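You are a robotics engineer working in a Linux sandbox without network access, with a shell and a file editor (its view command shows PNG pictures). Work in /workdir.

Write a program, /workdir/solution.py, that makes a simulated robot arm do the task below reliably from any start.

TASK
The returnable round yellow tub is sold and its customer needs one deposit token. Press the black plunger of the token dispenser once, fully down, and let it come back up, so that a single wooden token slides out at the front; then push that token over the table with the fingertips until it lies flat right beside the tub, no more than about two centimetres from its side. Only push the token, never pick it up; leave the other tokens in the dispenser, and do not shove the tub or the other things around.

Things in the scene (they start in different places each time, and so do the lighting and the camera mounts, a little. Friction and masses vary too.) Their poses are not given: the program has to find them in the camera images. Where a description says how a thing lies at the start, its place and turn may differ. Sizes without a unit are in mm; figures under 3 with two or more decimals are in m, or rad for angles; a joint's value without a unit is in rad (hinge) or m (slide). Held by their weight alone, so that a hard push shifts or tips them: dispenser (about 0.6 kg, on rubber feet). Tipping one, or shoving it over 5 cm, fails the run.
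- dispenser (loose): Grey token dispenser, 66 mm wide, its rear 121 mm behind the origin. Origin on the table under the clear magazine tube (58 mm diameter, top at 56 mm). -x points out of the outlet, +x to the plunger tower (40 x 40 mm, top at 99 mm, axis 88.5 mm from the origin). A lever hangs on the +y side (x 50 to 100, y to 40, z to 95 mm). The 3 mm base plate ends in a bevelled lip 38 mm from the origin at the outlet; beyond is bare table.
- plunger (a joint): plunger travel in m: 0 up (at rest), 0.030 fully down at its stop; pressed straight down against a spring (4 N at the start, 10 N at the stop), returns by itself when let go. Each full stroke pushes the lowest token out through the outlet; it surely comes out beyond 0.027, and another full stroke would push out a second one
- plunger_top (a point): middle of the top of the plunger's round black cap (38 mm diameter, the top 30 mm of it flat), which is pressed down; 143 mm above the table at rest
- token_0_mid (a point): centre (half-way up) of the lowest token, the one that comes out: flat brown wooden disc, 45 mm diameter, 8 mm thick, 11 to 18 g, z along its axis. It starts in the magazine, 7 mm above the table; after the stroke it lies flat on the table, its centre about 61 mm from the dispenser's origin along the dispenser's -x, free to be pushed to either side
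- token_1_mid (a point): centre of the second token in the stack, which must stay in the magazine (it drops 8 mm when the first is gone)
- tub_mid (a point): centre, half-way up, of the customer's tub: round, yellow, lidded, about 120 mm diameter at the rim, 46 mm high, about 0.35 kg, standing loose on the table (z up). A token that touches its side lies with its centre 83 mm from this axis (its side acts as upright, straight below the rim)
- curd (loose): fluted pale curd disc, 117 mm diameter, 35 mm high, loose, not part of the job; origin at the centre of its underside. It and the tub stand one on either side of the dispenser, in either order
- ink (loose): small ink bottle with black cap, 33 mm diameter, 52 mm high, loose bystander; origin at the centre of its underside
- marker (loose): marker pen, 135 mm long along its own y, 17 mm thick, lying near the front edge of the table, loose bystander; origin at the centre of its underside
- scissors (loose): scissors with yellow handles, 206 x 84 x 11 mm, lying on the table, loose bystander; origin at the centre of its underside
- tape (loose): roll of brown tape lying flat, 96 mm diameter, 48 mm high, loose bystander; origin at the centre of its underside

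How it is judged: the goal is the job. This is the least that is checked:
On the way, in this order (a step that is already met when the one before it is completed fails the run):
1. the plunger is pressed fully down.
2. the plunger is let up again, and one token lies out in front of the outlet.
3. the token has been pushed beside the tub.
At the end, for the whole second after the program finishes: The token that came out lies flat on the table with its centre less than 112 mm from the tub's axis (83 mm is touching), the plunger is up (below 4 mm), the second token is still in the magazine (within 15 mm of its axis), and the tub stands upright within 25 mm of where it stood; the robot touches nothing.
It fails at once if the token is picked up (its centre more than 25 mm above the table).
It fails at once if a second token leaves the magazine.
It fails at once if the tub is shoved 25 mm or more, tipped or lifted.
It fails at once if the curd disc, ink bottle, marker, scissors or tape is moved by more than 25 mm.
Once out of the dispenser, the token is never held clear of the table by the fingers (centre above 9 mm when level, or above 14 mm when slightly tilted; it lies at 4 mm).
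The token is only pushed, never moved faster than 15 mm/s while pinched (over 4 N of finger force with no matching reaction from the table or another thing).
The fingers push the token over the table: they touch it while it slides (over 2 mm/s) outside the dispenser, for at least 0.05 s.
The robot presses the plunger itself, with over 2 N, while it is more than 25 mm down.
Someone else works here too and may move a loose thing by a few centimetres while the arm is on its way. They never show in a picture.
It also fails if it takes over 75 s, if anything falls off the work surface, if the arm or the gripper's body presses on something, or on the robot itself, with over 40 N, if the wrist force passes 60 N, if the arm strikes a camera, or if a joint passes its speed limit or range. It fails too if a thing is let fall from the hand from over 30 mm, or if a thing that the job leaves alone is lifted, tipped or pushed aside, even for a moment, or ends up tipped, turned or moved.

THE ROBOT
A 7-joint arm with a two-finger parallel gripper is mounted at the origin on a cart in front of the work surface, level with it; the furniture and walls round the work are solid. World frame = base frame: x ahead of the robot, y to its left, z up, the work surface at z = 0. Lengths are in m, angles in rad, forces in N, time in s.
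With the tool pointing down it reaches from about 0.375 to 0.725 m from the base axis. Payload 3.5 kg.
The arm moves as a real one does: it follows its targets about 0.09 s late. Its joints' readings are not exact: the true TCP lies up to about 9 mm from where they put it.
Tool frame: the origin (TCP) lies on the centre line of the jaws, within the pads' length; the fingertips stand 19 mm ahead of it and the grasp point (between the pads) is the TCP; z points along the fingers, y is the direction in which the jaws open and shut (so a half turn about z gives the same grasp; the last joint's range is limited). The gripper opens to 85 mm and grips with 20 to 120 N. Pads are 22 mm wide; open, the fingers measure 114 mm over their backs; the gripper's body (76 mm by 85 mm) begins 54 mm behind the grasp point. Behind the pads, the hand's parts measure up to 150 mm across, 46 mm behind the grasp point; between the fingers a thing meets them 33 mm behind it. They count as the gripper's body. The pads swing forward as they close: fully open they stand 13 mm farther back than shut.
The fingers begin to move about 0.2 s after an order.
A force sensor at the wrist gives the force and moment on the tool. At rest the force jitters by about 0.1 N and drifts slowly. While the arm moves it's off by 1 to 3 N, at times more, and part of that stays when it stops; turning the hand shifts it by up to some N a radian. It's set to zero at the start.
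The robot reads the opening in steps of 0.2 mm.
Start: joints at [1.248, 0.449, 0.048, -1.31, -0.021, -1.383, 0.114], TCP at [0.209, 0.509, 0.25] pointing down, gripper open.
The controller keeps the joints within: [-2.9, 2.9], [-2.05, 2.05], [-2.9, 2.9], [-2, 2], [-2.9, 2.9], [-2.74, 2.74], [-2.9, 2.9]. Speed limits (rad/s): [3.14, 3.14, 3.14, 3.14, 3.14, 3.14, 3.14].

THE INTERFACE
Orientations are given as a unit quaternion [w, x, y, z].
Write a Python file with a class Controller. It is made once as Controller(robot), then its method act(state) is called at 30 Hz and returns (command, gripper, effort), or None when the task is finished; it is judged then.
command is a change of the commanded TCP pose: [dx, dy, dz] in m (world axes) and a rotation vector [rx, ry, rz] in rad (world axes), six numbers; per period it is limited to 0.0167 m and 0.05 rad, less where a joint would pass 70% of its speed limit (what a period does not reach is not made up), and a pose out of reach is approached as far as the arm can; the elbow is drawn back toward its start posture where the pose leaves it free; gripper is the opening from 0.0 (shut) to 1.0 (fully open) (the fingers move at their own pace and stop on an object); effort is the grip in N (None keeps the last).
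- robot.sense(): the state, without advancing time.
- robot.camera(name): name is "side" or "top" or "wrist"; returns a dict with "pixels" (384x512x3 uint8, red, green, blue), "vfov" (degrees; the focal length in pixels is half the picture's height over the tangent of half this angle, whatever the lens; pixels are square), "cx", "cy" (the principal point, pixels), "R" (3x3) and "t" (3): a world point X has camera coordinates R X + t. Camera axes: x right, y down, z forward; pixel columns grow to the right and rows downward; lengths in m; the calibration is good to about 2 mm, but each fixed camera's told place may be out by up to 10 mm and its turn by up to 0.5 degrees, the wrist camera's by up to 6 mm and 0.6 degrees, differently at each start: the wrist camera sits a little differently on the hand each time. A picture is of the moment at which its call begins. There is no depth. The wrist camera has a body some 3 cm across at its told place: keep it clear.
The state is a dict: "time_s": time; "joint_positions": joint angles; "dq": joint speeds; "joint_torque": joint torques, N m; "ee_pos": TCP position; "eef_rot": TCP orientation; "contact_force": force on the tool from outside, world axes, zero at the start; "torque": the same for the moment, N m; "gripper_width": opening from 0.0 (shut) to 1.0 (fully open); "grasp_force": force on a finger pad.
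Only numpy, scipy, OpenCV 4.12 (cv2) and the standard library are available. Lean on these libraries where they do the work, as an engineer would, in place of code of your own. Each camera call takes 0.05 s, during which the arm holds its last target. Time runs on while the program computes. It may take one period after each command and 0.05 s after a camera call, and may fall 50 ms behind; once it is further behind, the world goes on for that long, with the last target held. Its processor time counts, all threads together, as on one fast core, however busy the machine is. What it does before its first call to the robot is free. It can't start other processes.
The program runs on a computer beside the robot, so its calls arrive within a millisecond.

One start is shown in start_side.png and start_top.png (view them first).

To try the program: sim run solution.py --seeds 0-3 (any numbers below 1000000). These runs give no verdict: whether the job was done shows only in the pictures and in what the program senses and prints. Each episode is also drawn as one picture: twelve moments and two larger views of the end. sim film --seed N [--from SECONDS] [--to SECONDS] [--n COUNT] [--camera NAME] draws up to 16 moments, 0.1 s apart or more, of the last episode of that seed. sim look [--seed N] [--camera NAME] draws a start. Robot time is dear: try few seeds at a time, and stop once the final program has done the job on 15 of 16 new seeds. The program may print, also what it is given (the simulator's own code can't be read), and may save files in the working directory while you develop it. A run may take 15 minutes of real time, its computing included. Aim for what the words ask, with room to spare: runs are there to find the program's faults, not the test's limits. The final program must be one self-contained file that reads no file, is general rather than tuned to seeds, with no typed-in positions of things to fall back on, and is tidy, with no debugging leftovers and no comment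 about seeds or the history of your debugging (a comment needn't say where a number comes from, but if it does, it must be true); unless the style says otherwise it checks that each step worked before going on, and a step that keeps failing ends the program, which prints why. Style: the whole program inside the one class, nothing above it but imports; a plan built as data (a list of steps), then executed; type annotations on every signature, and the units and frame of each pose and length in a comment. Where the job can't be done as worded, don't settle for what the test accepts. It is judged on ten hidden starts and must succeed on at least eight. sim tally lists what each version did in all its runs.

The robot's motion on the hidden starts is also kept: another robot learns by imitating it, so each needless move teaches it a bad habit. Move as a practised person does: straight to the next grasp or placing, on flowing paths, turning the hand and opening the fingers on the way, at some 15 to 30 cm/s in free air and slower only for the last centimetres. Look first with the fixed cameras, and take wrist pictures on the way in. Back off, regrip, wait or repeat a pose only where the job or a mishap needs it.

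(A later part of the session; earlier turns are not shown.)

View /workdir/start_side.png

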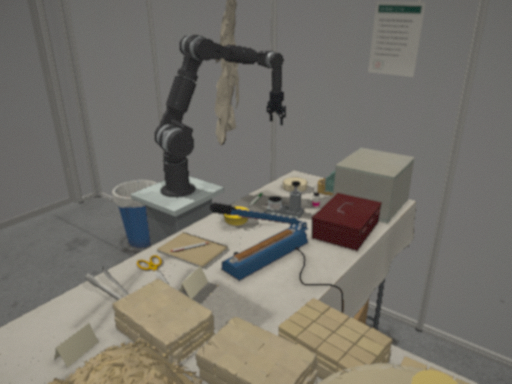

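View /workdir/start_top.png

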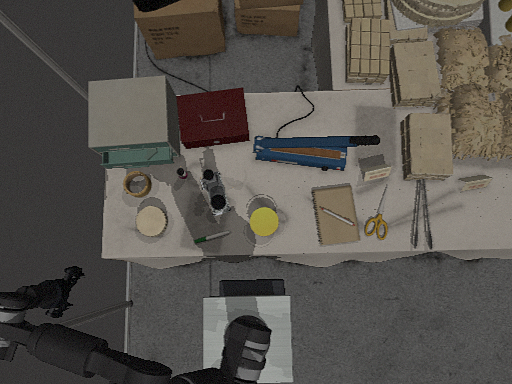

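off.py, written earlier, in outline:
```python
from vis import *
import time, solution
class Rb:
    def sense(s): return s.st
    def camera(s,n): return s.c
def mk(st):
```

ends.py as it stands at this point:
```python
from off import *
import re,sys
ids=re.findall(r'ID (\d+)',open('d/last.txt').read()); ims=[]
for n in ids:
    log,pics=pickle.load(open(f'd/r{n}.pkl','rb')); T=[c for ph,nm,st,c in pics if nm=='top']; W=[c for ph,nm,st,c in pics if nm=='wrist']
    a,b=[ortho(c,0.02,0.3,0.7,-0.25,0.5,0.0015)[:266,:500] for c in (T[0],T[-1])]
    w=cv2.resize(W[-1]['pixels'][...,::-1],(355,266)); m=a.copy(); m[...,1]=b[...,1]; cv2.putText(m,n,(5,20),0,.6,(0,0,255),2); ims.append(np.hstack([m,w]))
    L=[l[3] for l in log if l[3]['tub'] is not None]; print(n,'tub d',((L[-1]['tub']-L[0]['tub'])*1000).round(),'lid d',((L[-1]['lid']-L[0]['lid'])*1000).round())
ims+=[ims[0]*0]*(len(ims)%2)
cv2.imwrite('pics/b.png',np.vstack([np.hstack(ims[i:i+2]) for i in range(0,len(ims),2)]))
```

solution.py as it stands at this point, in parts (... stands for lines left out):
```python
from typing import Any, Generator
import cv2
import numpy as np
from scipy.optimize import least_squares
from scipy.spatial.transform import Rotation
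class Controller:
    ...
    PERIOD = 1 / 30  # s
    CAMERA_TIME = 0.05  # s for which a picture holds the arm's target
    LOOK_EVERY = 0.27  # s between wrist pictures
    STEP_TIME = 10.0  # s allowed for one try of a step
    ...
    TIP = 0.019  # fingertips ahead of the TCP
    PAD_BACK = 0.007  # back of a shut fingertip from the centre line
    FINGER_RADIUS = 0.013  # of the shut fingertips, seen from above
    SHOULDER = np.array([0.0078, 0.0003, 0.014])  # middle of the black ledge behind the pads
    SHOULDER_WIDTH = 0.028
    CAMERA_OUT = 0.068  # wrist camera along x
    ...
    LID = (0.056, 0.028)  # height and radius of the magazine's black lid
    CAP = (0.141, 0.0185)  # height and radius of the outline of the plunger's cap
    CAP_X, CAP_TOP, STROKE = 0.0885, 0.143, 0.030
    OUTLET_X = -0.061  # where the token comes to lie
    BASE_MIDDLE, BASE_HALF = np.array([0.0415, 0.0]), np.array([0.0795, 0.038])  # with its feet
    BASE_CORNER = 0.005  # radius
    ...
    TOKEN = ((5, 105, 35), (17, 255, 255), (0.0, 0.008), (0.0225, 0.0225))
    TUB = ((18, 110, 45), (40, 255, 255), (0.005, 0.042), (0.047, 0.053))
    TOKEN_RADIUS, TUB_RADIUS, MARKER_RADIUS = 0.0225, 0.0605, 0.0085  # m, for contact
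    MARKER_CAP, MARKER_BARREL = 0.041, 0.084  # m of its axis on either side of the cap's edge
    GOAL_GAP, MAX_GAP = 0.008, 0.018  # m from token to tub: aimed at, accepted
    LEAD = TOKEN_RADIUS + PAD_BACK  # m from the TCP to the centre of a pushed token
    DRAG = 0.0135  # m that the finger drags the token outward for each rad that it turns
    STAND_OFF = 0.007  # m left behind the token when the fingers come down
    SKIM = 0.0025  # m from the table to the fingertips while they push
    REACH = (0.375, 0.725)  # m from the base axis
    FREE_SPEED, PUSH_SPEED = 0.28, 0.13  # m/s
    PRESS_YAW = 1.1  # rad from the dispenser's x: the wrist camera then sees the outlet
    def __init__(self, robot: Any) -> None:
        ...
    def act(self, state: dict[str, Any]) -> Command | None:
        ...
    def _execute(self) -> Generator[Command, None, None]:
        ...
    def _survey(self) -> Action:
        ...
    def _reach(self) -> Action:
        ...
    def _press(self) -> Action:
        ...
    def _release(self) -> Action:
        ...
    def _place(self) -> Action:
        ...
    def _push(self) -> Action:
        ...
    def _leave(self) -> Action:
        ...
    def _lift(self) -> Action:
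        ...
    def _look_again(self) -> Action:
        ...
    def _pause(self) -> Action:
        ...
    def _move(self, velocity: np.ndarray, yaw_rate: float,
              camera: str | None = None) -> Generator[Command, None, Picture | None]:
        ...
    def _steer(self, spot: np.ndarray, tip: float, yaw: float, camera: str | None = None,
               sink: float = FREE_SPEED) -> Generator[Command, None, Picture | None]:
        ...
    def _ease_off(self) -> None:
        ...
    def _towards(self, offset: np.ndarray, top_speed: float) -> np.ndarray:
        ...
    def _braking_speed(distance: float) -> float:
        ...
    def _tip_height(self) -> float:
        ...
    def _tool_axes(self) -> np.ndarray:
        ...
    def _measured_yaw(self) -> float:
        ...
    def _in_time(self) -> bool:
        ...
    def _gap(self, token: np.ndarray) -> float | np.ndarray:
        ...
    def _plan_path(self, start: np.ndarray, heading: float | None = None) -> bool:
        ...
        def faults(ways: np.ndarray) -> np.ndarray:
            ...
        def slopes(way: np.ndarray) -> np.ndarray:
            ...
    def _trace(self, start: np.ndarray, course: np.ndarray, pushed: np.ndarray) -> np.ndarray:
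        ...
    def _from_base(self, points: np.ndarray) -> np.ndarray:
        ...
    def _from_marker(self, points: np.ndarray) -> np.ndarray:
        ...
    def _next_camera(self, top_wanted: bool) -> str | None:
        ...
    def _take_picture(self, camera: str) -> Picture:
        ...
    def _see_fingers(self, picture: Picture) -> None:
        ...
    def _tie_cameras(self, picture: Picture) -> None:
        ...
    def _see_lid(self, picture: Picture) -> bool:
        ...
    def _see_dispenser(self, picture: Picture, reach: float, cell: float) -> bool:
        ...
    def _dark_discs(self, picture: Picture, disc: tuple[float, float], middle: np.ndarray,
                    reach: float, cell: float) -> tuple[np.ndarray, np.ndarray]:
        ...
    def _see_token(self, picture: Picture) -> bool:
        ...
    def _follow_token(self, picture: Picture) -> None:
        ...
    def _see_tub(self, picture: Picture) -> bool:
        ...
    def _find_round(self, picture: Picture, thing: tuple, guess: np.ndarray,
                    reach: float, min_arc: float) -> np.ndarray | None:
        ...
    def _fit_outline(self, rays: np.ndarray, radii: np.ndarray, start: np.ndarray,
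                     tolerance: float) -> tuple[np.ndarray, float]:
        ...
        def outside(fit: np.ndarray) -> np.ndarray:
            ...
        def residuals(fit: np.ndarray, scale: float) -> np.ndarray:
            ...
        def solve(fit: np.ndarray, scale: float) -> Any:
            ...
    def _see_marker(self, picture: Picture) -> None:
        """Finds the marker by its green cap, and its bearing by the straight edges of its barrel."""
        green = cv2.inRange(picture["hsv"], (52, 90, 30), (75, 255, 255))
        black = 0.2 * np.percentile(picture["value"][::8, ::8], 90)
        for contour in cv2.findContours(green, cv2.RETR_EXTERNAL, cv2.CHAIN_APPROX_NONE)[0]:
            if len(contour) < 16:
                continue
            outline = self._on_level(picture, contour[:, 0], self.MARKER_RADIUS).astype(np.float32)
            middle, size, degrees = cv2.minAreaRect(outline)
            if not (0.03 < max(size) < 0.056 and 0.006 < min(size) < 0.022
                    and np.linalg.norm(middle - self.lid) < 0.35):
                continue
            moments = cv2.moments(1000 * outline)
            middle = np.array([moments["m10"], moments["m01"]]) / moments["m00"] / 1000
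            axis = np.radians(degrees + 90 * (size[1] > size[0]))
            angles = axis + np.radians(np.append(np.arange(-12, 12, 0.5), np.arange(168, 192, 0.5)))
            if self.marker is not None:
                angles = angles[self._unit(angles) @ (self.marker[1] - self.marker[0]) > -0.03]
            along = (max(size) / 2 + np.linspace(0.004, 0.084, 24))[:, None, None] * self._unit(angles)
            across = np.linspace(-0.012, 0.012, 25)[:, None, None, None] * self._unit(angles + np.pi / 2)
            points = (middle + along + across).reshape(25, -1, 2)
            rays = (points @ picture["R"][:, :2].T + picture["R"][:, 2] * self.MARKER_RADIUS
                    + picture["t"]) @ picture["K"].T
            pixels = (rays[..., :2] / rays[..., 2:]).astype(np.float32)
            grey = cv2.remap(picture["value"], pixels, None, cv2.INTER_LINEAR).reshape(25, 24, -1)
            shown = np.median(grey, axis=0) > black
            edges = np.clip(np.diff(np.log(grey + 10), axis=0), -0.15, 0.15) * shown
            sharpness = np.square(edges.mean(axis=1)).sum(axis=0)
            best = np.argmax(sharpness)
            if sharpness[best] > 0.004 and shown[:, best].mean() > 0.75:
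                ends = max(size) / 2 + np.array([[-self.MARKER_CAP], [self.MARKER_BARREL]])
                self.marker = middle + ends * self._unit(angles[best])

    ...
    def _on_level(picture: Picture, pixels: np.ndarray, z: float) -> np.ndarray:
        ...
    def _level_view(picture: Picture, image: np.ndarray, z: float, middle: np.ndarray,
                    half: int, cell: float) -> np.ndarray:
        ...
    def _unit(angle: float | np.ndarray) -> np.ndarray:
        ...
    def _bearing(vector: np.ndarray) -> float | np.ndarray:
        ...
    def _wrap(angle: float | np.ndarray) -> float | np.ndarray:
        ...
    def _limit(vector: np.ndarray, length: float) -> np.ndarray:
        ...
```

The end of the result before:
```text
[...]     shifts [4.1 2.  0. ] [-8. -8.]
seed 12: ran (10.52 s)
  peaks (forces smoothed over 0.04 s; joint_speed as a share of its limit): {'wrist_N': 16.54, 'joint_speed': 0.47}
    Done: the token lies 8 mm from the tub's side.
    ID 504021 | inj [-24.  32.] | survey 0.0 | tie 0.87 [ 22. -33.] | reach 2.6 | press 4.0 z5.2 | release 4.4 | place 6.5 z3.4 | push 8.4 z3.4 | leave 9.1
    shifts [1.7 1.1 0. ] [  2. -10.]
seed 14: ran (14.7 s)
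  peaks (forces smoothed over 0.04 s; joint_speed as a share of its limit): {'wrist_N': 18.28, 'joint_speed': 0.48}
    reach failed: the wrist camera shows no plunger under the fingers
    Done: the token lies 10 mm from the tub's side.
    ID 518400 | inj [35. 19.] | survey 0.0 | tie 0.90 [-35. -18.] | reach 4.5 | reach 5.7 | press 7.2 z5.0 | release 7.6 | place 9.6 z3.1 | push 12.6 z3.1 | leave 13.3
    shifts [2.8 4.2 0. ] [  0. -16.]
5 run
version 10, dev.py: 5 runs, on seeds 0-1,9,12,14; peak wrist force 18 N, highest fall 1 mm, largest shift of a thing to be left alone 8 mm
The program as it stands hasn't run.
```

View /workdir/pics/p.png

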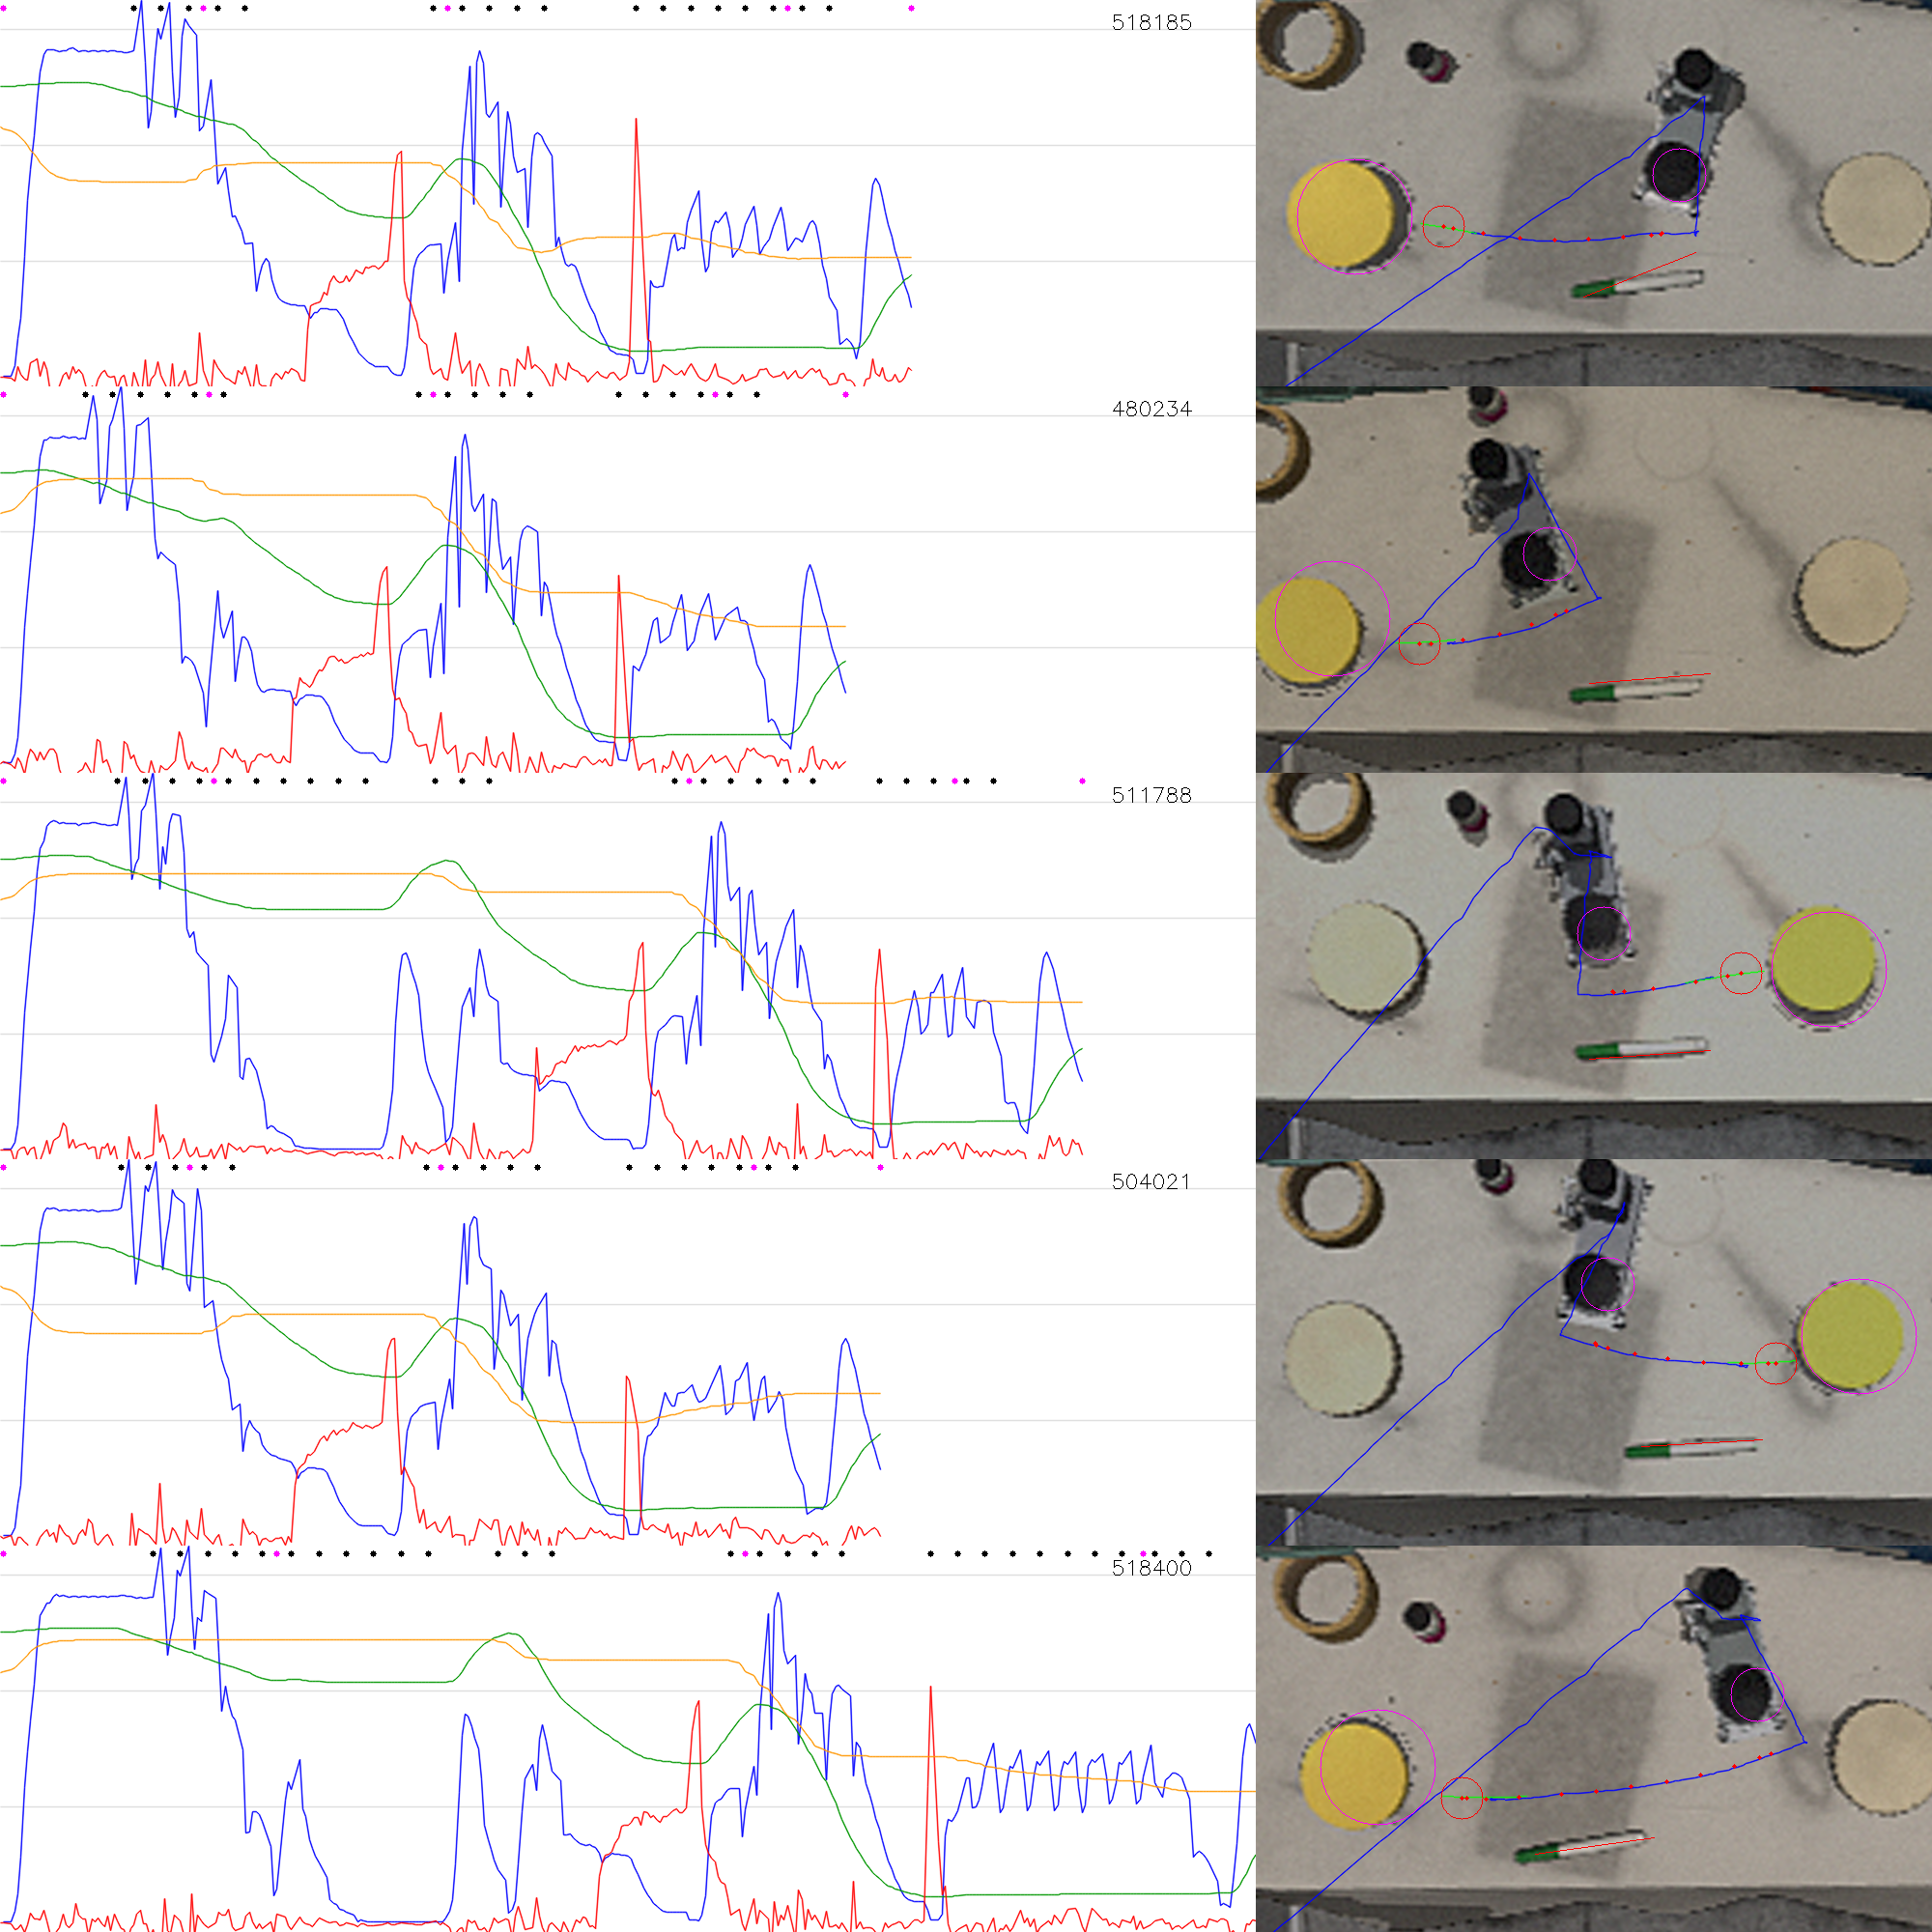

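```bash
cd /workdir; python3 - <<'E'
from off import *
import glob
s=open('solution.py').read().replace("            if sharpness[best] >","            self.dbg=(round(max(size),3),round(min(size),3),round(float(sharpness[best]),4),round(float(shown[:,best].mean()),2),int(best),np.degrees(angles[best]).round(1))\n            if sharpness[best] >")
ns={}; exec(s,ns); ims=[]
for f in sorted(glob.glob('d/r*.pkl')):
    log,pics=pickle.load(open(f,'rb')); r=Rb(); r.st=pics[0][2]; C=ns['Controller'](r); r.c=pics[0][3]; run(C._survey()); m0=C.marker; print(f,C.dbg)
    for ph,nm,st,c in pics[1:-1]:
        if ph not in('reach','release','place'): continue
        p=dict(c); p['value']=c['pixels'].max(-1).astype(np.float32); p['hsv']=cv2.cvtColor(cv2.blur(c['pixels'],(3,3)) if nm=='wrist' else c['pixels'],cv2.COLOR_RGB2HSV)
        C.marker=m0; C._see_marker(p)
        if C.marker is not m0:
            da=np.degrees(C._wrap(C._bearing(C.marker[1]-C.marker[0])-C._bearing(m0[1]-m0[0])))
            if abs(da)>2.5:
                print('   ',ph,nm,C.dbg,round(da,1)); im=c['pixels'][...,::-1].copy(); u=proj(c,np.c_[C.marker,[.0085]*2]).astype(int); cv2.line(im,tuple(u[0].tolist()),tuple(u[1].tolist()),(0,0,255)); ims.append(im)
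            else: print('      ok',nm,C.dbg[:4],round(da,1))
ims+=[ims[0]*0]*8
cv2.imwrite('pics/b.png',np.vstack([np.hstack(ims[:4]),np.hstack(ims[4:8])]))
E
```

View /workdir/pics/b.png

```text
d/r480234.pkl (0.041, 0.013, 0.0906, 1.0, 67, np.float64(274.5))
      ok top (0.041, 0.011, 0.0887, 1.0) -0.5
      ok top (0.042, 0.014, 0.09, 1.0) -0.2
d/r483790.pkl (0.043, 0.012, 0.0989, 1.0, 81, np.float64(263.5))
      ok top (0.042, 0.012, 0.1004, 1.0) -0.2
      ok top (0.043, 0.012, 0.1159, 1.0) 0.0
d/r486286.pkl (0.04, 0.007, 0.0902, 1.0, 71, np.float64(270.8))
      ok top (0.04, 0.011, 0.107, 1.0) 0.5
      ok wrist (0.047, 0.018, 0.1201, 1.0) -2.3
      ok wrist (0.046, 0.019, 0.1146, 1.0) -2.4
      ok wrist (0.047, 0.02, 0.1265, 1.0) -2.2
d/r491414.pkl (0.041, 0.012, 0.0704, 1.0, 67, np.float64(295.7))
      ok top (0.041, 0.012, 0.0734, 1.0) -0.0
      ok wrist (0.046, 0.018, 0.1327, 0.92) -0.8
      ok wrist (0.046, 0.019, 0.1229, 0.83) -0.4
      ok top (0.041, 0.012, 0.0744, 1.0) 0.0
      ok wrist (0.046, 0.017, 0.0899, 0.83) -0.8
      ok wrist (0.046, 0.016, 0.0422, 0.96) 2.1
d/r494899.pkl (0.043, 0.014, 0.1099, 1.0, 80, np.float64(255.0))
      ok top (0.042, 0.013, 0.1085, 1.0) -0.0
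      ok top (0.042, 0.013, 0.1076, 1.0) -0.5
d/r495484.pkl (0.041, 0.012, 0.1281, 1.0, 71, np.float64(252.2))
      ok top (0.041, 0.012, 0.1318, 1.0) 0.0
      ok wrist (0.049, 0.018, 0.1271, 0.88) -0.5
d/r496380.pkl (0.039, 0.012, 0.0879, 1.0, 76, np.float64(282.1))
      ok top (0.039, 0.012, 0.0903, 1.0) 0.0
      ok wrist (0.046, 0.017, 0.0995, 0.96) 0.3
      ok wrist (0.044, 0.019, 0.0831, 0.88) -0.5
      ok wrist (0.045, 0.016, 0.1088, 0.96) -0.6
    place wrist (0.046, 0.016, 0.0481, 0.96, 27, np.float64(285.4)) 3.2
d/r497933.pkl (0.037, 0.011, 0.1276, 1.0, 73, np.float64(269.8))
      ok top (0.037, 0.011, 0.13, 1.0) 0.0
      ok top (0.037, 0.011, 0.1299, 1.0) 0.0
d/r498780.pkl (0.041, 0.012, 0.0858, 1.0, 68, np.float64(289.3))
      ok top (0.04, 0.012, 0.0464, 1.0) -0.0
      ok wrist (0.044, 0.018, 0.1095, 1.0) -1.3
      ok wrist (0.039, 0.02, 0.1207, 1.0) -0.9
      ok wrist (0.043, 0.019, 0.1191, 1.0) -1.7
d/r501188.pkl (0.043, 0.012, 0.1632, 1.0, 77, np.float64(298.2))
    reach wrist (0.046, 0.015, 0.0556, 0.79, 23, np.float64(294.8)) -3.4
    reach wrist (0.046, 0.016, 0.1002, 1.0, 28, np.float64(294.6)) -3.6
    reach wrist (0.038, 0.017, 0.1087, 1.0, 21, np.float64(295.4)) -2.8
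    place wrist (0.04, 0.016, 0.0927, 1.0, 19, np.float64(295.5)) -2.7
    place wrist (0.031, 0.015, 0.1055, 1.0, 28, np.float64(295.4)) -2.8
d/r504021.pkl (0.041, 0.011, 0.1041, 1.0, 76, np.float64(273.3))
      ok top (0.041, 0.011, 0.1044, 1.0) 0.0
      ok top (0.041, 0.011, 0.1042, 1.0) 0.0
d/r511339.pkl (0.043, 0.011, 0.1164, 1.0, 72, np.float64(270.6))
      ok wrist (0.047, 0.014, 0.0765, 1.0) 0.7
      ok wrist (0.045, 0.015, 0.0719, 0.83) 0.9
      ok wrist (0.044, 0.016, 0.1208, 1.0) 0.9
      ok wrist (0.044, 0.017, 0.1194, 1.0) 0.8
      ok top (0.041, 0.013, 0.0484, 1.0) 0.3
      ok wrist (0.042, 0.016, 0.1324, 1.0) 0.5
      ok wrist (0.043, 0.015, 0.1014, 1.0) 0.4
d/r511788.pkl (0.045, 0.011, 0.1361, 1.0, 78, np.float64(273.5))
      ok wrist (0.049, 0.017, 0.1358, 1.0) -0.9
      ok top (0.045, 0.011, 0.1341, 1.0) 0.5
      ok wrist (0.048, 0.018, 0.1329, 1.0) 0.0
      ok wrist (0.048, 0.017, 0.1367, 1.0) -0.0
      ok wrist (0.048, 0.017, 0.1311, 1.0) -0.1
      ok wrist (0.048, 0.017, 0.1363, 1.0) -0.9
      ok wrist (0.048, 0.017, 0.1323, 1.0) -0.0
      ok wrist (0.047, 0.017, 0.1383, 1.0) -0.9
      ok wrist (0.046, 0.016, 0.1225, 1.0) -0.4
      ok wrist (0.045, 0.016, 0.1327, 1.0) -0.4
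      ok wrist (0.047, 0.017, 0.1409, 1.0) -0.6
      ok wrist (0.047, 0.019, 0.111, 0.83) 0.2
      ok top (0.045, 0.011, 0.136, 1.0) 0.5
d/r518185.pkl (0.042, 0.013, 0.0971, 1.0, 70, np.float64(277.1))
      ok top (0.045, 0.013, 0.0569, 1.0) -0.0
      ok wrist (0.046, 0.018, 0.1441, 1.0) 0.2
      ok wrist (0.046, 0.019, 0.1534, 1.0) 0.8
      ok wrist (0.046, 0.021, 0.1438, 1.0) 1.1
      ok wrist (0.045, 0.019, 0.15, 1.0) 0.7
      ok wrist (0.046, 0.017, 0.1436, 1.0) 0.2
      ok wrist (0.046, 0.016, 0.1103, 0.88) 0.0
    place wrist (0.048, 0.018, 0.0191, 0.88, 47, np.float64(291.8)) 14.8
d/r518400.pkl (0.042, 0.014, 0.1397, 1.0, 77, np.float64(279.4))
      ok wrist (0.048, 0.015, 0.1207, 0.96) -1.1
      ok wrist (0.046, 0.016, 0.144, 1.0) 0.4
      ok wrist (0.046, 0.017, 0.1524, 1.0) 0.1
    reach wrist (0.037, 0.015, 0.0464, 1.0, 24, np.float64(256.0)) -23.5
      ok top (0.041, 0.013, 0.0142, 1.0) -1.7
d/r519362.pkl (0.041, 0.013, 0.0976, 1.0, 79, np.float64(283.4))
      ok top (0.041, 0.013, 0.0872, 1.0) 0.3
      ok wrist (0.046, 0.019, 0.1852, 1.0) 0.1
      ok wrist (0.045, 0.019, 0.1366, 0.83) 1.1
d/r529854.pkl (0.041, 0.011, 0.1212, 1.0, 64, np.float64(267.2))
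      ok top (0.041, 0.011, 0.1227, 1.0) 0.0
      ok top (0.03, 0.011, 0.1222, 1.0) -0.5
```

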